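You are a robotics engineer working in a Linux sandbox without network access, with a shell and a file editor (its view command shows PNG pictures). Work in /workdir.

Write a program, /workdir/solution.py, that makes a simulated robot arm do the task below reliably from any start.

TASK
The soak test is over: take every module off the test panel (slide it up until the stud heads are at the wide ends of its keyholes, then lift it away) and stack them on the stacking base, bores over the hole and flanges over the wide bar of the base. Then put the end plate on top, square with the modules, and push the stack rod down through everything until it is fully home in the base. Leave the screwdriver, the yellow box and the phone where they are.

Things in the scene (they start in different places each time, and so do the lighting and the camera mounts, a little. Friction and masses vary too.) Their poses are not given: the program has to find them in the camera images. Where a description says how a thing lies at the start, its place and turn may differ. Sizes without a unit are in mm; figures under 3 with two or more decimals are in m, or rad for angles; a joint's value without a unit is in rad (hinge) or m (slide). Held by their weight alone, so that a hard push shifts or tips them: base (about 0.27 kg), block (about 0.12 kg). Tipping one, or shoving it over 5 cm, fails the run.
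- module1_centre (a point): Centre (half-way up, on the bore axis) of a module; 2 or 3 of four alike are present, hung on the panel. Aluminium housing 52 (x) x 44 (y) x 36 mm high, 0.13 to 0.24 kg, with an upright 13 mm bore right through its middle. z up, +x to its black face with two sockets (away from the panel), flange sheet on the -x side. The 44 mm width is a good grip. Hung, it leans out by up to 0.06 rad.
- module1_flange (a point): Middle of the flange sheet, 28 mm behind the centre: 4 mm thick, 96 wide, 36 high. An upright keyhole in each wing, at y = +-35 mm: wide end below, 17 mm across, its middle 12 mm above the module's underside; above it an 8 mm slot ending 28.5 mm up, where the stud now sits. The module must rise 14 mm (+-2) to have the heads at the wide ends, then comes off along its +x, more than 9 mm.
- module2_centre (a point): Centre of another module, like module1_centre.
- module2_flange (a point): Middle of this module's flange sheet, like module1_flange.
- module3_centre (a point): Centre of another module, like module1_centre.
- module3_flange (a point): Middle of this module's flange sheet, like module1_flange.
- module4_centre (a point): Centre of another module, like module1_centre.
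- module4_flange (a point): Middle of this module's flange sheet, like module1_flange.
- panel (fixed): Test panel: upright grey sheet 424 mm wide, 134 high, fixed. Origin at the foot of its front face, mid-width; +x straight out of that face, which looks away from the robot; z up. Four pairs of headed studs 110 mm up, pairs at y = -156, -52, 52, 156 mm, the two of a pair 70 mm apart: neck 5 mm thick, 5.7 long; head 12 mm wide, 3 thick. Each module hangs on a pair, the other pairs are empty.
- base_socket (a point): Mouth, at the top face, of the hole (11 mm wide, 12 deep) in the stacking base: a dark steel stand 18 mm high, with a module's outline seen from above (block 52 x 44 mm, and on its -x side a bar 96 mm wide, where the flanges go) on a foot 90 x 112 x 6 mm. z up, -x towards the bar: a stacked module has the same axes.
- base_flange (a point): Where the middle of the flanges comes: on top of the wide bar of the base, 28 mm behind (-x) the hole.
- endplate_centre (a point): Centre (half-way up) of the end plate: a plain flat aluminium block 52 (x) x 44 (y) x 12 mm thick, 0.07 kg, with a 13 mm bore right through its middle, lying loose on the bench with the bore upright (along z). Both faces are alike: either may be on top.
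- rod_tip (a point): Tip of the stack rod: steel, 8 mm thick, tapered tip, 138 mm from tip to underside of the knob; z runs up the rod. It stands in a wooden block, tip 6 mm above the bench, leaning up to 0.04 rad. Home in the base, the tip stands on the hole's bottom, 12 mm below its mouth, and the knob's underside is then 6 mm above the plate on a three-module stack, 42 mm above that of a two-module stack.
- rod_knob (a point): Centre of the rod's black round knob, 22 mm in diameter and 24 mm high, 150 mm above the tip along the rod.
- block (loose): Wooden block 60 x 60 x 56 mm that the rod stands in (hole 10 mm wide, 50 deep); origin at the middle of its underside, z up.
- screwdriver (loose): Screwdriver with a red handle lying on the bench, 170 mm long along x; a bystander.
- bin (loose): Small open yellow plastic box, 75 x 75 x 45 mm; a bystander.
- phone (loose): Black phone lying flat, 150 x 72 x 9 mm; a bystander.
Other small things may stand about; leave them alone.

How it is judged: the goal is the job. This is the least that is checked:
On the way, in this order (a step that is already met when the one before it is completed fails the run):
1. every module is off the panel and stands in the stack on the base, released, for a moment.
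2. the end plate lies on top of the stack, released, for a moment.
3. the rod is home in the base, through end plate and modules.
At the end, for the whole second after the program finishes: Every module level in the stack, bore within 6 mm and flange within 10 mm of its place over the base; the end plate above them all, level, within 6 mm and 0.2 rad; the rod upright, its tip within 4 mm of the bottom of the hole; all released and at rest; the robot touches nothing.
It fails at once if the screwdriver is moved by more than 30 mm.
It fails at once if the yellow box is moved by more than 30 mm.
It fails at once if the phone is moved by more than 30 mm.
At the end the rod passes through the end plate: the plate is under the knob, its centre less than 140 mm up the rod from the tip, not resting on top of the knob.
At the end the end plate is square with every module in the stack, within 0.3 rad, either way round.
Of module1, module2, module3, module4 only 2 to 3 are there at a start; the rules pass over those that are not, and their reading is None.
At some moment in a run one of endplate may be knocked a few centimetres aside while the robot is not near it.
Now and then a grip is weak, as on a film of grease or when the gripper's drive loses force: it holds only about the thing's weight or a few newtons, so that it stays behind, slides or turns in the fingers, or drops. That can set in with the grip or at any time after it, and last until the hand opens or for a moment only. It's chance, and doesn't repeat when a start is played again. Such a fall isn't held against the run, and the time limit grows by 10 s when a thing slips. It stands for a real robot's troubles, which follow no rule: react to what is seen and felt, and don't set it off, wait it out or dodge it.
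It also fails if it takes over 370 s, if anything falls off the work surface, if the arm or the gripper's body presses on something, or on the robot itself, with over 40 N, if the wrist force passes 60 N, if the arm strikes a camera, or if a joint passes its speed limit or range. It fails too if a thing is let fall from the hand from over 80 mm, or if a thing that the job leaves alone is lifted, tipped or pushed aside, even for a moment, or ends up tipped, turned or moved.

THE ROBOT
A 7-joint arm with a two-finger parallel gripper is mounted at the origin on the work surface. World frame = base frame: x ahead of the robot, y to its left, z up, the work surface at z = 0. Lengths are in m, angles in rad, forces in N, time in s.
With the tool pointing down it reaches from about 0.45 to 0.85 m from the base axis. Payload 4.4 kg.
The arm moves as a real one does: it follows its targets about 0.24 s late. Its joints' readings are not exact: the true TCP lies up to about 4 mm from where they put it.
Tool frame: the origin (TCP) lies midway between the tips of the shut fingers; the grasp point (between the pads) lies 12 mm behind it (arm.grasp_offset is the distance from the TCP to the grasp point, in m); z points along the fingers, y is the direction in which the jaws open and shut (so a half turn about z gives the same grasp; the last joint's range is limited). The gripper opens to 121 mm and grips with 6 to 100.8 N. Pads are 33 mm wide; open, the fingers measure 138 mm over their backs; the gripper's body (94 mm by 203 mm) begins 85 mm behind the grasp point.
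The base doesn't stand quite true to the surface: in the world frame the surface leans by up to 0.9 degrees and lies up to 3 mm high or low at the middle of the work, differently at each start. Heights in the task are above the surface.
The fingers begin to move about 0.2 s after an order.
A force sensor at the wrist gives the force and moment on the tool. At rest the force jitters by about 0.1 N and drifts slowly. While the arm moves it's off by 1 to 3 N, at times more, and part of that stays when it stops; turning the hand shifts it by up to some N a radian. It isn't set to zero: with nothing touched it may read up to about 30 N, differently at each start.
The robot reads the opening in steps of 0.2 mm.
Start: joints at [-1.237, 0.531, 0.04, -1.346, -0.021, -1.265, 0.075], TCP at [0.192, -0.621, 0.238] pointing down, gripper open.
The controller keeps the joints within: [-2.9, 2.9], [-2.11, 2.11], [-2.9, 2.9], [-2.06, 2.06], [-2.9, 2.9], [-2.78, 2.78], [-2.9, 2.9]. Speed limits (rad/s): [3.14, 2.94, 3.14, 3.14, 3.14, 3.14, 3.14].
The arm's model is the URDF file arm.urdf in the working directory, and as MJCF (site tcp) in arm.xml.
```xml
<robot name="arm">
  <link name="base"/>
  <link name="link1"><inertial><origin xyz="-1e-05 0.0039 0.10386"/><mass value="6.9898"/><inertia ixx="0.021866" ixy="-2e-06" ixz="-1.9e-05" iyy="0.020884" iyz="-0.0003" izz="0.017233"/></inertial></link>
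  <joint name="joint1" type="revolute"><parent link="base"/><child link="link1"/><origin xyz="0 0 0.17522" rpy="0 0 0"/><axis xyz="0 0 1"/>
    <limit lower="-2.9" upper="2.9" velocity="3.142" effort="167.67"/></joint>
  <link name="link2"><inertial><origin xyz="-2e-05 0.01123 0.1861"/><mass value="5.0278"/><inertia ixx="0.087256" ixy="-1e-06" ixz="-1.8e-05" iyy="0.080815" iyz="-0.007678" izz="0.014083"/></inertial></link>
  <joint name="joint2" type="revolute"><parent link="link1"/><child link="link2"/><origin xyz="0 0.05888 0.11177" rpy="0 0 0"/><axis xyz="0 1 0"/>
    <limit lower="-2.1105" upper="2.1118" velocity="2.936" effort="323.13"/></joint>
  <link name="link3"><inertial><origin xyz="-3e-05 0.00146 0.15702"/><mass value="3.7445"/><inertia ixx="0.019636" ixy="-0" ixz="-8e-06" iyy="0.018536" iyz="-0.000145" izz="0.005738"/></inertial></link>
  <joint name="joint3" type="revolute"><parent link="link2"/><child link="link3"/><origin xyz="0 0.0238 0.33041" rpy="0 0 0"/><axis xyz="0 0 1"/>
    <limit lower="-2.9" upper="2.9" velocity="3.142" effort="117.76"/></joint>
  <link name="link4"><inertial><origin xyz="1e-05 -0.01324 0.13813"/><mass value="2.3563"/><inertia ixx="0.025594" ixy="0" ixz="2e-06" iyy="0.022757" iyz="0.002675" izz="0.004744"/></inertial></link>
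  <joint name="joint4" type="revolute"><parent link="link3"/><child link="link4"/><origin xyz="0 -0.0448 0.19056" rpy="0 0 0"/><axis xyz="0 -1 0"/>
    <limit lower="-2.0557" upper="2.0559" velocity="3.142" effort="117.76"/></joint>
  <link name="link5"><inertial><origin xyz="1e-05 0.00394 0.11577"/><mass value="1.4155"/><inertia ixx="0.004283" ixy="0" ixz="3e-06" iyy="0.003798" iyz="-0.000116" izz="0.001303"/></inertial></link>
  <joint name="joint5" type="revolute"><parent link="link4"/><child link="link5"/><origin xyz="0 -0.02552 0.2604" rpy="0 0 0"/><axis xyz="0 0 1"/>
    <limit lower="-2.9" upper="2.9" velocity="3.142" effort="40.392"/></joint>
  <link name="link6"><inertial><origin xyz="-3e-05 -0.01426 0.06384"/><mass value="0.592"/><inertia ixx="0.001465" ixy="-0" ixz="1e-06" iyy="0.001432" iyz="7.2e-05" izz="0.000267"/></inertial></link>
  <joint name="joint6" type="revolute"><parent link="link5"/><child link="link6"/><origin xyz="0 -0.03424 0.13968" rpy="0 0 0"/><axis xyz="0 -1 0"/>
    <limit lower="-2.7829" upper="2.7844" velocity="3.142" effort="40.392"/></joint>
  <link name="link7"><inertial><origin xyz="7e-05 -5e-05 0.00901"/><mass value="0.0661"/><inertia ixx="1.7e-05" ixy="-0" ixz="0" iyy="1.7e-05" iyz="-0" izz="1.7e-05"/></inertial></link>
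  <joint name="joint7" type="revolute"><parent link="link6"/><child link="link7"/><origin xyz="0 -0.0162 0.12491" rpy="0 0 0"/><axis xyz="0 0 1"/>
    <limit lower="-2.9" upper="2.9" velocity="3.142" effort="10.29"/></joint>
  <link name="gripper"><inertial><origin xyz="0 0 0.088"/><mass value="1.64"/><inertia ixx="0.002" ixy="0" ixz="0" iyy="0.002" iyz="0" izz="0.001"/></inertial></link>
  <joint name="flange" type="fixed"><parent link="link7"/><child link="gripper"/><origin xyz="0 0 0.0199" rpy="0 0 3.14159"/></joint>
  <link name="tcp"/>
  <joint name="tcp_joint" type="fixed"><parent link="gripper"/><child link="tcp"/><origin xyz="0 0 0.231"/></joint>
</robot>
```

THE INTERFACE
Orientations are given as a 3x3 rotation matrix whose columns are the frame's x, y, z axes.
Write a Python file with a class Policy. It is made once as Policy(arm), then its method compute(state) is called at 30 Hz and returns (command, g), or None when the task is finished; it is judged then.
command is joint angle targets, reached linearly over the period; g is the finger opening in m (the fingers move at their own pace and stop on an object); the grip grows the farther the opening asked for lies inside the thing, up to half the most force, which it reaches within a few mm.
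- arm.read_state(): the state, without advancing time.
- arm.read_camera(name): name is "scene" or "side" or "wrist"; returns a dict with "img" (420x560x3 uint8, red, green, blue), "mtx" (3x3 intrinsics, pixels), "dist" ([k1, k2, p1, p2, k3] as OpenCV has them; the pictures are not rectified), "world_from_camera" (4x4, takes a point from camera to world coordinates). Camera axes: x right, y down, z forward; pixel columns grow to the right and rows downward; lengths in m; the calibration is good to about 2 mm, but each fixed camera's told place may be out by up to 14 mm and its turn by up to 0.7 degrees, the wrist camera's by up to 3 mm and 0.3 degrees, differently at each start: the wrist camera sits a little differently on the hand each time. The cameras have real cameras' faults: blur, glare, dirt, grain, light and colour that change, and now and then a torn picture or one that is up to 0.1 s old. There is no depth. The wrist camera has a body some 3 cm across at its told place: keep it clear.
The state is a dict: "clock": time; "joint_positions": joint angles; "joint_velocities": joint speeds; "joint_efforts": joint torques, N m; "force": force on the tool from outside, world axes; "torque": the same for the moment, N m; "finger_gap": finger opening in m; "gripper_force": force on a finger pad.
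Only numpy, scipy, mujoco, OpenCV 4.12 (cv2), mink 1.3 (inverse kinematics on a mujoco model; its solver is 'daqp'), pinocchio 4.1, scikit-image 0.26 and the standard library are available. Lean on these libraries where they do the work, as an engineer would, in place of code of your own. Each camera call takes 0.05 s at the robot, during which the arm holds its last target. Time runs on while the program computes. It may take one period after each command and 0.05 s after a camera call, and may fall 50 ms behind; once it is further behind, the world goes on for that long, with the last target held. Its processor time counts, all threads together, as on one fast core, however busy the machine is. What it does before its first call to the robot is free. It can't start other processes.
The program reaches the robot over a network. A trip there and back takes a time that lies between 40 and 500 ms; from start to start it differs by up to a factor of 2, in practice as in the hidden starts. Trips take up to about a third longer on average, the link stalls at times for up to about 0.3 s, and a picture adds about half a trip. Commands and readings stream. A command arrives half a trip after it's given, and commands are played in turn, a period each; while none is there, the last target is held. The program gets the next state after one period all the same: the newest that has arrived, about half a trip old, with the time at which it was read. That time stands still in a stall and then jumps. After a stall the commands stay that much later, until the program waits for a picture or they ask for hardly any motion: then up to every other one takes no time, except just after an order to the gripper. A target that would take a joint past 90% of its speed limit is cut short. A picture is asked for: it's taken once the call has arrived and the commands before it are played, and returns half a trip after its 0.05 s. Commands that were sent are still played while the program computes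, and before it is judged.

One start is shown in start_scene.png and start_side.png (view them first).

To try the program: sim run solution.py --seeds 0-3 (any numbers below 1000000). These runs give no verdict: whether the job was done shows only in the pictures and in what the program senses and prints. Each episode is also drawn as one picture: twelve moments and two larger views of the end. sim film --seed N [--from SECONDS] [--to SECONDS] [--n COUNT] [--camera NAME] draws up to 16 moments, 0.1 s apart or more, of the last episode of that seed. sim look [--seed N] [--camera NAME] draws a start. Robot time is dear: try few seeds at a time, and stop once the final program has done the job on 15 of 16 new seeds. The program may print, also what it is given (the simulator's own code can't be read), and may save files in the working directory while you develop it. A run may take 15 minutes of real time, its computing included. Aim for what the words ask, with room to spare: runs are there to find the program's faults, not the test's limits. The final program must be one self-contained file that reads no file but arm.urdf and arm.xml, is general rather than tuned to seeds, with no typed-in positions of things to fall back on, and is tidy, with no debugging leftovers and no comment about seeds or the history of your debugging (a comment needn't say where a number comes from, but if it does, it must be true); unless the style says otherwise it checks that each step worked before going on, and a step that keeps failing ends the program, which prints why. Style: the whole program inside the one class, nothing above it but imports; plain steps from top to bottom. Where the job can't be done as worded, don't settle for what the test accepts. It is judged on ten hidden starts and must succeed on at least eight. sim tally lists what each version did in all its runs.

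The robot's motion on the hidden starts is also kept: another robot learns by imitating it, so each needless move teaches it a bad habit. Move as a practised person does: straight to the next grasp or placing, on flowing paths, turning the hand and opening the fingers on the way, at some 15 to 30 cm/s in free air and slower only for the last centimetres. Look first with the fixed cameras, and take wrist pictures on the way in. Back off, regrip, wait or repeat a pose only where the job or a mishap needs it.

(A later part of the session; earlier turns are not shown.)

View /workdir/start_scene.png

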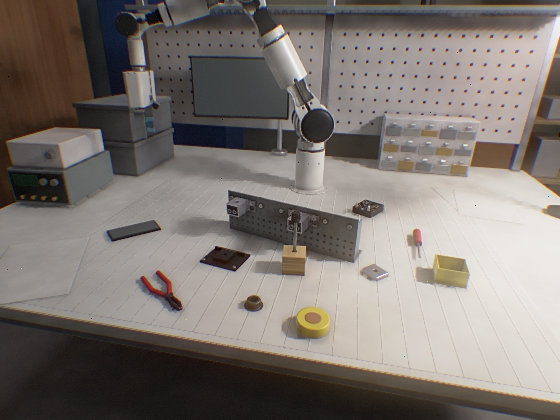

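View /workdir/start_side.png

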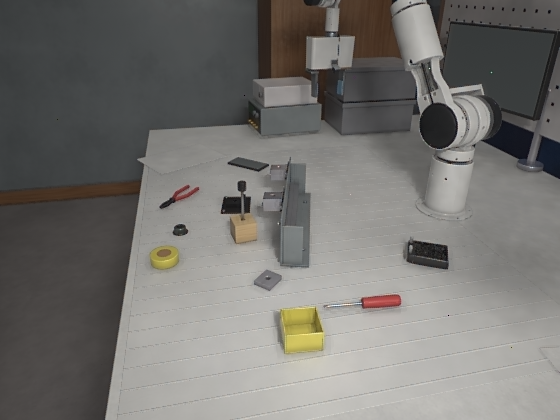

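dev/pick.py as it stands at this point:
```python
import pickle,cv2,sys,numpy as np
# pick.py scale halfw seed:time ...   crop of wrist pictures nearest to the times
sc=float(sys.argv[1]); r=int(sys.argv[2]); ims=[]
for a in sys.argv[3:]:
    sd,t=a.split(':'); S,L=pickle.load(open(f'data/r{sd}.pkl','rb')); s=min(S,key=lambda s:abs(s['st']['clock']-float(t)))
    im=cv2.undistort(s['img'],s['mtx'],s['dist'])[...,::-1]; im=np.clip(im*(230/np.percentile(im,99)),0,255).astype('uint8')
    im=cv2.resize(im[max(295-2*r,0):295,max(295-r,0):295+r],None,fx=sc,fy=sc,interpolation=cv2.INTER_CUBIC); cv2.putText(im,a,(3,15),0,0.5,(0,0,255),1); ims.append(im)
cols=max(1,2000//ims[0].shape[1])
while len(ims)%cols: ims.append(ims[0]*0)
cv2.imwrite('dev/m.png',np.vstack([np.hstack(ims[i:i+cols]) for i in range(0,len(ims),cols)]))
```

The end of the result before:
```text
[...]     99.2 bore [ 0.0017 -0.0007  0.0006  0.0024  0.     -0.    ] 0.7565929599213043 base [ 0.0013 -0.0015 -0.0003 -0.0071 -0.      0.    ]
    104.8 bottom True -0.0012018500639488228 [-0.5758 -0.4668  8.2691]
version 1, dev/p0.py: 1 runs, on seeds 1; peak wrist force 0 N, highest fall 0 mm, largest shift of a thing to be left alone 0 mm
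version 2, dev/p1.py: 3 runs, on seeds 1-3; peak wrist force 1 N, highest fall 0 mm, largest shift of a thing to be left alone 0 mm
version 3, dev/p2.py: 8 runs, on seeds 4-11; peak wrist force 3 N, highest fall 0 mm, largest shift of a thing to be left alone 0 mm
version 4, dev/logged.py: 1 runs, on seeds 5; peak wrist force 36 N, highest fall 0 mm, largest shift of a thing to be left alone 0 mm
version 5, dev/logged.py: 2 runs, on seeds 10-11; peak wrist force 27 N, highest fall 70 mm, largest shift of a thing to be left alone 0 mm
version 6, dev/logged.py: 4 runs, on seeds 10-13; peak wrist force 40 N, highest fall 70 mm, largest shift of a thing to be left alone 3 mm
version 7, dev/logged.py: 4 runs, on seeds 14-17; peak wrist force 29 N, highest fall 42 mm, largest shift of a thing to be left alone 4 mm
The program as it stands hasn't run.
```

```bash
cd /workdir && cat > dev/fall.py <<'E'
import mujoco,numpy as np,collections
from scipy.spatial.transform import Rotation as R
rng=np.random.default_rng(0)
def run(n,mu,v,ang,pulse):
    h=0.018+0.036*n
    x=f'''<mujoco><option timestep="0.002" cone="elliptic"/><default><geom friction="{mu}" solref="0.006 1"/></default><worldbody><geom type="plane" size="2 2 1"/>
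    <geom type="box" size=".045 .056 .003" pos="-.005 0 .003"/><geom type="box" size=".026 .022 {h/2}" pos="0 0 {h/2}"/><geom type="box" size=".002 .048 {h/2}" pos="-.028 0 {h/2}"/>
    <geom type="box" size=".03 .03 .028" pos="0 .2 .028"/><geom type="box" size=".002 .212 .067" pos="-.2 0 .067"/>
    <body pos="0 0 {h+.006}"><freejoint/><geom type="box" size=".026 .022 .006" mass=".07"/></body></worldbody></mujoco>'''
    m=mujoco.MjModel.from_xml_string(x); d=mujoco.MjData(m)
    for _ in range(50): mujoco.mj_step(m,d)
    u=np.array([np.cos(ang),np.sin(ang)])
    if pulse==0: d.qvel[:2]=v*u
    else:
        for _ in range(int(pulse/.002)):
            d.xfrc_applied[1,:2]=.07*(v/pulse+mu*9.81)*u; mujoco.mj_step(m,d)
        d.xfrc_applied[:]=0
    for _ in range(1200): mujoco.mj_step(m,d)
    t=np.arccos(abs(d.xmat[1].reshape(3,3)[2,2])); return t,d.qpos[:3].copy()
for pulse in (0,0.05):
  c=collections.Counter(); ds=[]
  for i in range(500):
    mu=rng.uniform(.4,1); dist=rng.uniform(.03,.07); t,p=run(rng.integers(2,4),mu,np.sqrt(2*mu*9.81*dist),rng.uniform(0,6.28),pulse)
    k='stack' if p[2]>.08 else 'flat' if t<.03 and p[2]<.008 else 'flat-foot' if t<.03 else 'slight' if t<.35 else 'edge' if t>1.54 else 'lean'
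    c[k]+=1; ds.append(np.hypot(*p[:2]))
  print(pulse,c,np.percentile(ds,[5,25,50,75,95]))
E
python dev/fall.py; grep -h -E "RETURN|on bench|plate" data/r1[013].txt | cut -c1-150 | head -30
```

```bash
cd /workdir && python - <<'E'
import pickle
S,L=pickle.load(open('data/r15.pkl','rb'))
print([(i,round(s['st']['clock'],1)) for i,s in enumerate(S)])
E
python dev/pick.py 1.2 270 15:49.1 15:56.8 15:58.9 15:63 15:77.5 15:95.9
```

View /workdir/dev/m.png

```text
0 Counter({'flat': 257, 'lean': 151, 'stack': 52, 'slight': 34, 'edge': 5, 'flat-foot': 1}) [0.03415139 0.09075501 0.11571314 0.13675456 0.16257905]
0.05 Counter({'flat': 302, 'lean': 180, 'slight': 9, 'edge': 6, 'stack': 3}) [0.10078837 0.13593264 0.153392   0.17415213 0.21030801]
    4.0   on bench? [ 0.5248 -0.1579  0.0024  2.6969 -0.      0.    ] 0.6743630812815714
    39.2 sight plate [ 0.5227 -0.1573 -0.0016  2.6945  0.      0.    ] [-0.0021  0.0005 -0.004  -0.0024  0.      0.    ] 0.5014908671765617 [ 0.0004  
    56.9 RETURN ROD
    64.7 LOOK FOR plate [ 0.6225  0.0954  0.0206 -0.1046 -0.      0.    ]
    66.7   on bench? [ 0.6303  0.2538  0.0029  0.1457 -0.      0.    ] 0.3881195700292447
    68.8   on bench? [ 0.5959  0.1937  0.0055  2.508  -0.     -0.    ] 0.3468732038686428
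    71.0   on bench? [ 0.6313  0.2535  0.0021  0.1697  0.     -0.    ] 0.3469980167653251
    73.1   on bench? [ 0.628   0.2534  0.003   0.1432 -0.      0.    ] 0.7003673859521811
    76.1 sight plate [ 0.635   0.2532  0.0074  0.158  -0.      0.    ] [ 0.007  -0.0002  0.0045  0.0148 -0.      0.    ] 0.46018833915531865 [ 0.0004 
    3.4   on bench? [ 0.5836  0.1344  0.0007  0.5264  0.     -0.    ] 0.40232964989081543
    3.4 scene plate [0.606 0.168 0.006 1.56  0.    0.   ] 0.5145133
    24.1 sight plate [0.609  0.1687 0.0095 0.2756 0.     0.    ] [ 0.0043  0.0002  0.0035 -1.3615  0.     -0.    ] 0.41793144136112537 [ 0.0004 -0.000
    24.1 sight plate [ 0.609   0.1685  0.0047  1.6481 -0.      0.    ] [ 0.0043  0.0001 -0.0013  0.011  -0.      0.    ] 0.45642796796800017 [0.0001 0
    38.4 RETURN ROD
    45.2 LOOK FOR plate [ 0.6492 -0.1057  0.018   0.0802 -0.     -0.    ]
    47.3   on bench? [ 0.6628 -0.058   0.0048  4.7288 -0.      0.    ] 0.39143374004263004
    50.6 sight plate [ 0.6371 -0.0732  0.0939  0.111  -0.     -0.    ] [-0.0096  0.0358  0.0008  0.0288 -0.      0.    ] 0.550920355442457 [-0.0007 -0
    53.1 SLIP plate 0.051898 7.47216135263443 [ 0.6372 -0.0733  0.0917 -1.4598 -0.0002  0.0002]
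    53.7 LOOK FOR plate [ 0.6372 -0.0733  0.0917 -1.4598 -0.0002  0.0002]
    55.3   on bench? [0.5924 0.0486 0.0068 1.8818 0.     0.    ] 0.34958573170016627
    58.7 sight plate [ 0.6364 -0.0733  0.0941  0.1073 -0.     -0.    ] [-0.0104  0.0357  0.0012  0.022   0.      0.    ] 0.5238562310021563 [-0.0011 -
    3.9   on bench? [ 0.5871 -0.3317  0.0113  1.6393 -0.     -0.    ] 0.6184220962903292
    40.1 sight plate [ 0.5805 -0.333   0.0043  1.6466 -0.     -0.    ] [-0.0066 -0.0013 -0.007   0.0073 -0.     -0.    ] 0.6035359522798942 [0.0006 0.
    55.8 RETURN ROD
    62.9 LOOK FOR plate [ 0.6652  0.2031  0.0192  0.3647 -0.     -0.    ]
    65.0   on bench? [ 0.6982  0.0471  0.0061  0.8993 -0.     -0.    ] 0.6640664849259397
    67.0 sight plate [ 0.6941  0.0472  0.0039  0.8928 -0.     -0.    ] [-0.0041  0.0001 -0.0022 -0.0065 -0.     -0.    ] 0.6477304781592581 [-0.0001  
    76.4 LOOK FOR plate [ 0.6652  0.2031  0.1332  0.3647 -0.     -0.    ]
    80.1 sight plate [ 0.6694  0.2043  0.1336  0.3712 -0.     -0.    ] [-0.0004  0.0003  0.0002  0.007  -0.     -0.    ] 0.7311743040125831 [-0.0002  
    83.2 SLIP plate 0.040964 0.0 [ 0.6695  0.2043  0.1314  0.3713 -0.0003 -0.0001]
/workdir/dev/fall.py:19: RuntimeWarning: invalid value encountered in arccos
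  t=np.arccos(abs(d.xmat[1].reshape(3,3)[2,2])); return t,d.qpos[:3].copy()
```

```text
[(0, 0.0), (1, 0.0), (2, 4.2), (3, 6.5), (4, 12.0), (5, 14.9), (6, 17.8), (7, 23.4), (8, 26.1), (9, 29.2), (10, 34.7), (11, 37.2), (12, 39.8), (13, 44.4), (14, 49.1), (15, 56.8), (16, 58.7), (17, 61.0), (18, 63.0), (19, 65.5), (20, 67.5), (21, 70.0), (22, 75.0), (23, 77.5), (24, 82.8), (25, 85.0), (26, 90.3), (27, 92.7), (28, 92.7), (29, 92.7), (30, 95.9), (31, 98.0), (32, 100.2), (33, 102.3), (34, 104.8), (35, 107.1), (36, 113.1), (37, 115.1), (38, 115.1), (39, 115.1)]
```

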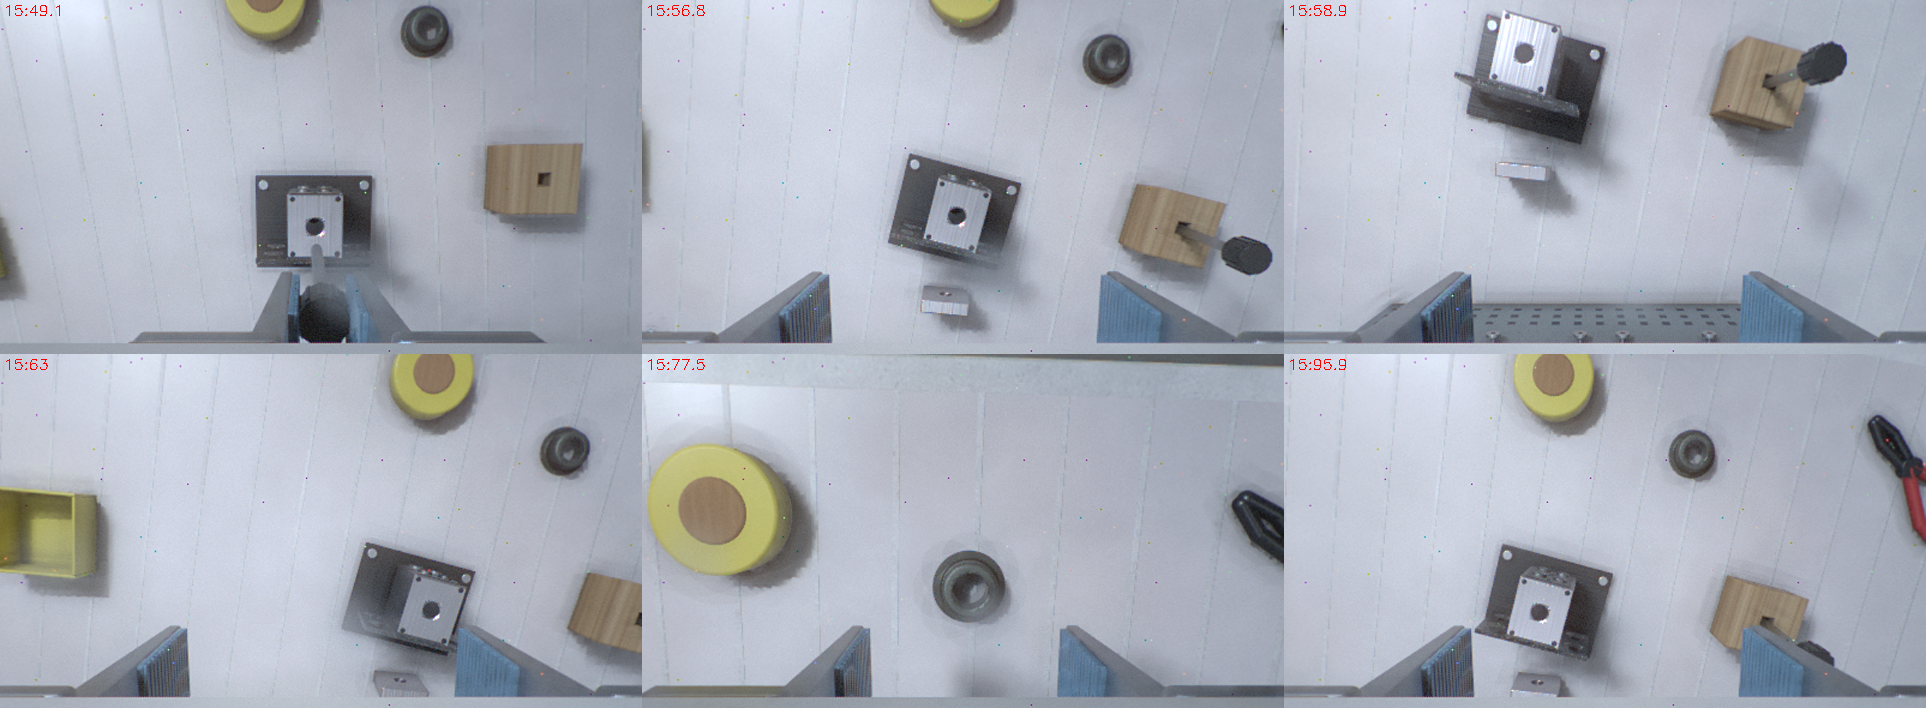

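```bash
cd /workdir && sed -i 's/np.arccos(abs(d.xmat\[1\].reshape(3,3)\[2,2\]))/np.arccos(min(1,abs(d.xmat[1].reshape(3,3)[2,2])))/; s/dist=rng.uniform(.03,.07)/dist=rng.uniform(.02,.055)/' dev/fall.py && python dev/fall.py
```

```text
0 Counter({'flat': 264, 'stack': 170, 'slight': 55, 'edge': 8, 'flat-foot': 2, 'lean': 1}) [0.02141124 0.03207286 0.08832862 0.10846923 0.13093003]
0.05 Counter({'flat': 438, 'stack': 29, 'slight': 22, 'edge': 10, 'lean': 1}) [0.04575148 0.10805527 0.13231378 0.15366398 0.18558852]
```

```bash
cd /workdir && grep -H -E " block " data/r1[0-7].txt | cut -c1-60; python dev/pick.py 0.9 270 10:52 11:33.5 13:51 15:39.8 15:44.4 14:50.7 16:59.1 17:36 
```

View /workdir/dev/m.png

```text
data/r10.txt:    52.1 sight block [ 0.6158  0.3045  0.0013  
data/r10.txt:    86.6 sight block [ 0.6173  0.303  -0.0014  
data/r11.txt:    34.0 sight block [ 0.6373 -0.3341 -0.0016  
data/r11.txt:    67.1 sight block [ 0.6373 -0.3341 -0.0022  
data/r12.txt:    43.9 sight block [ 0.6932  0.1862 -0.0019 -
data/r13.txt:    51.3 sight block [ 0.7054 -0.0211 -0.0019  
data/r13.txt:    94.7 sight block [ 0.7039 -0.0211 -0.0017  
data/r14.txt:    50.7 block [ 0.0032  0.0033 -0.0003  0.2592
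data/r15.txt:    39.8 block [ 0.01    0.0115 -0.0001 -0.0537
data/r15.txt:    44.4 block [ 0.0002  0.     -0.0002 -0.0316
data/r16.txt:    59.1 block [ 0.0119  0.0038 -0.0003 -0.1988
data/r17.txt:    36.0 block [ 0.0216  0.0082  0.0001 -0.1491
```

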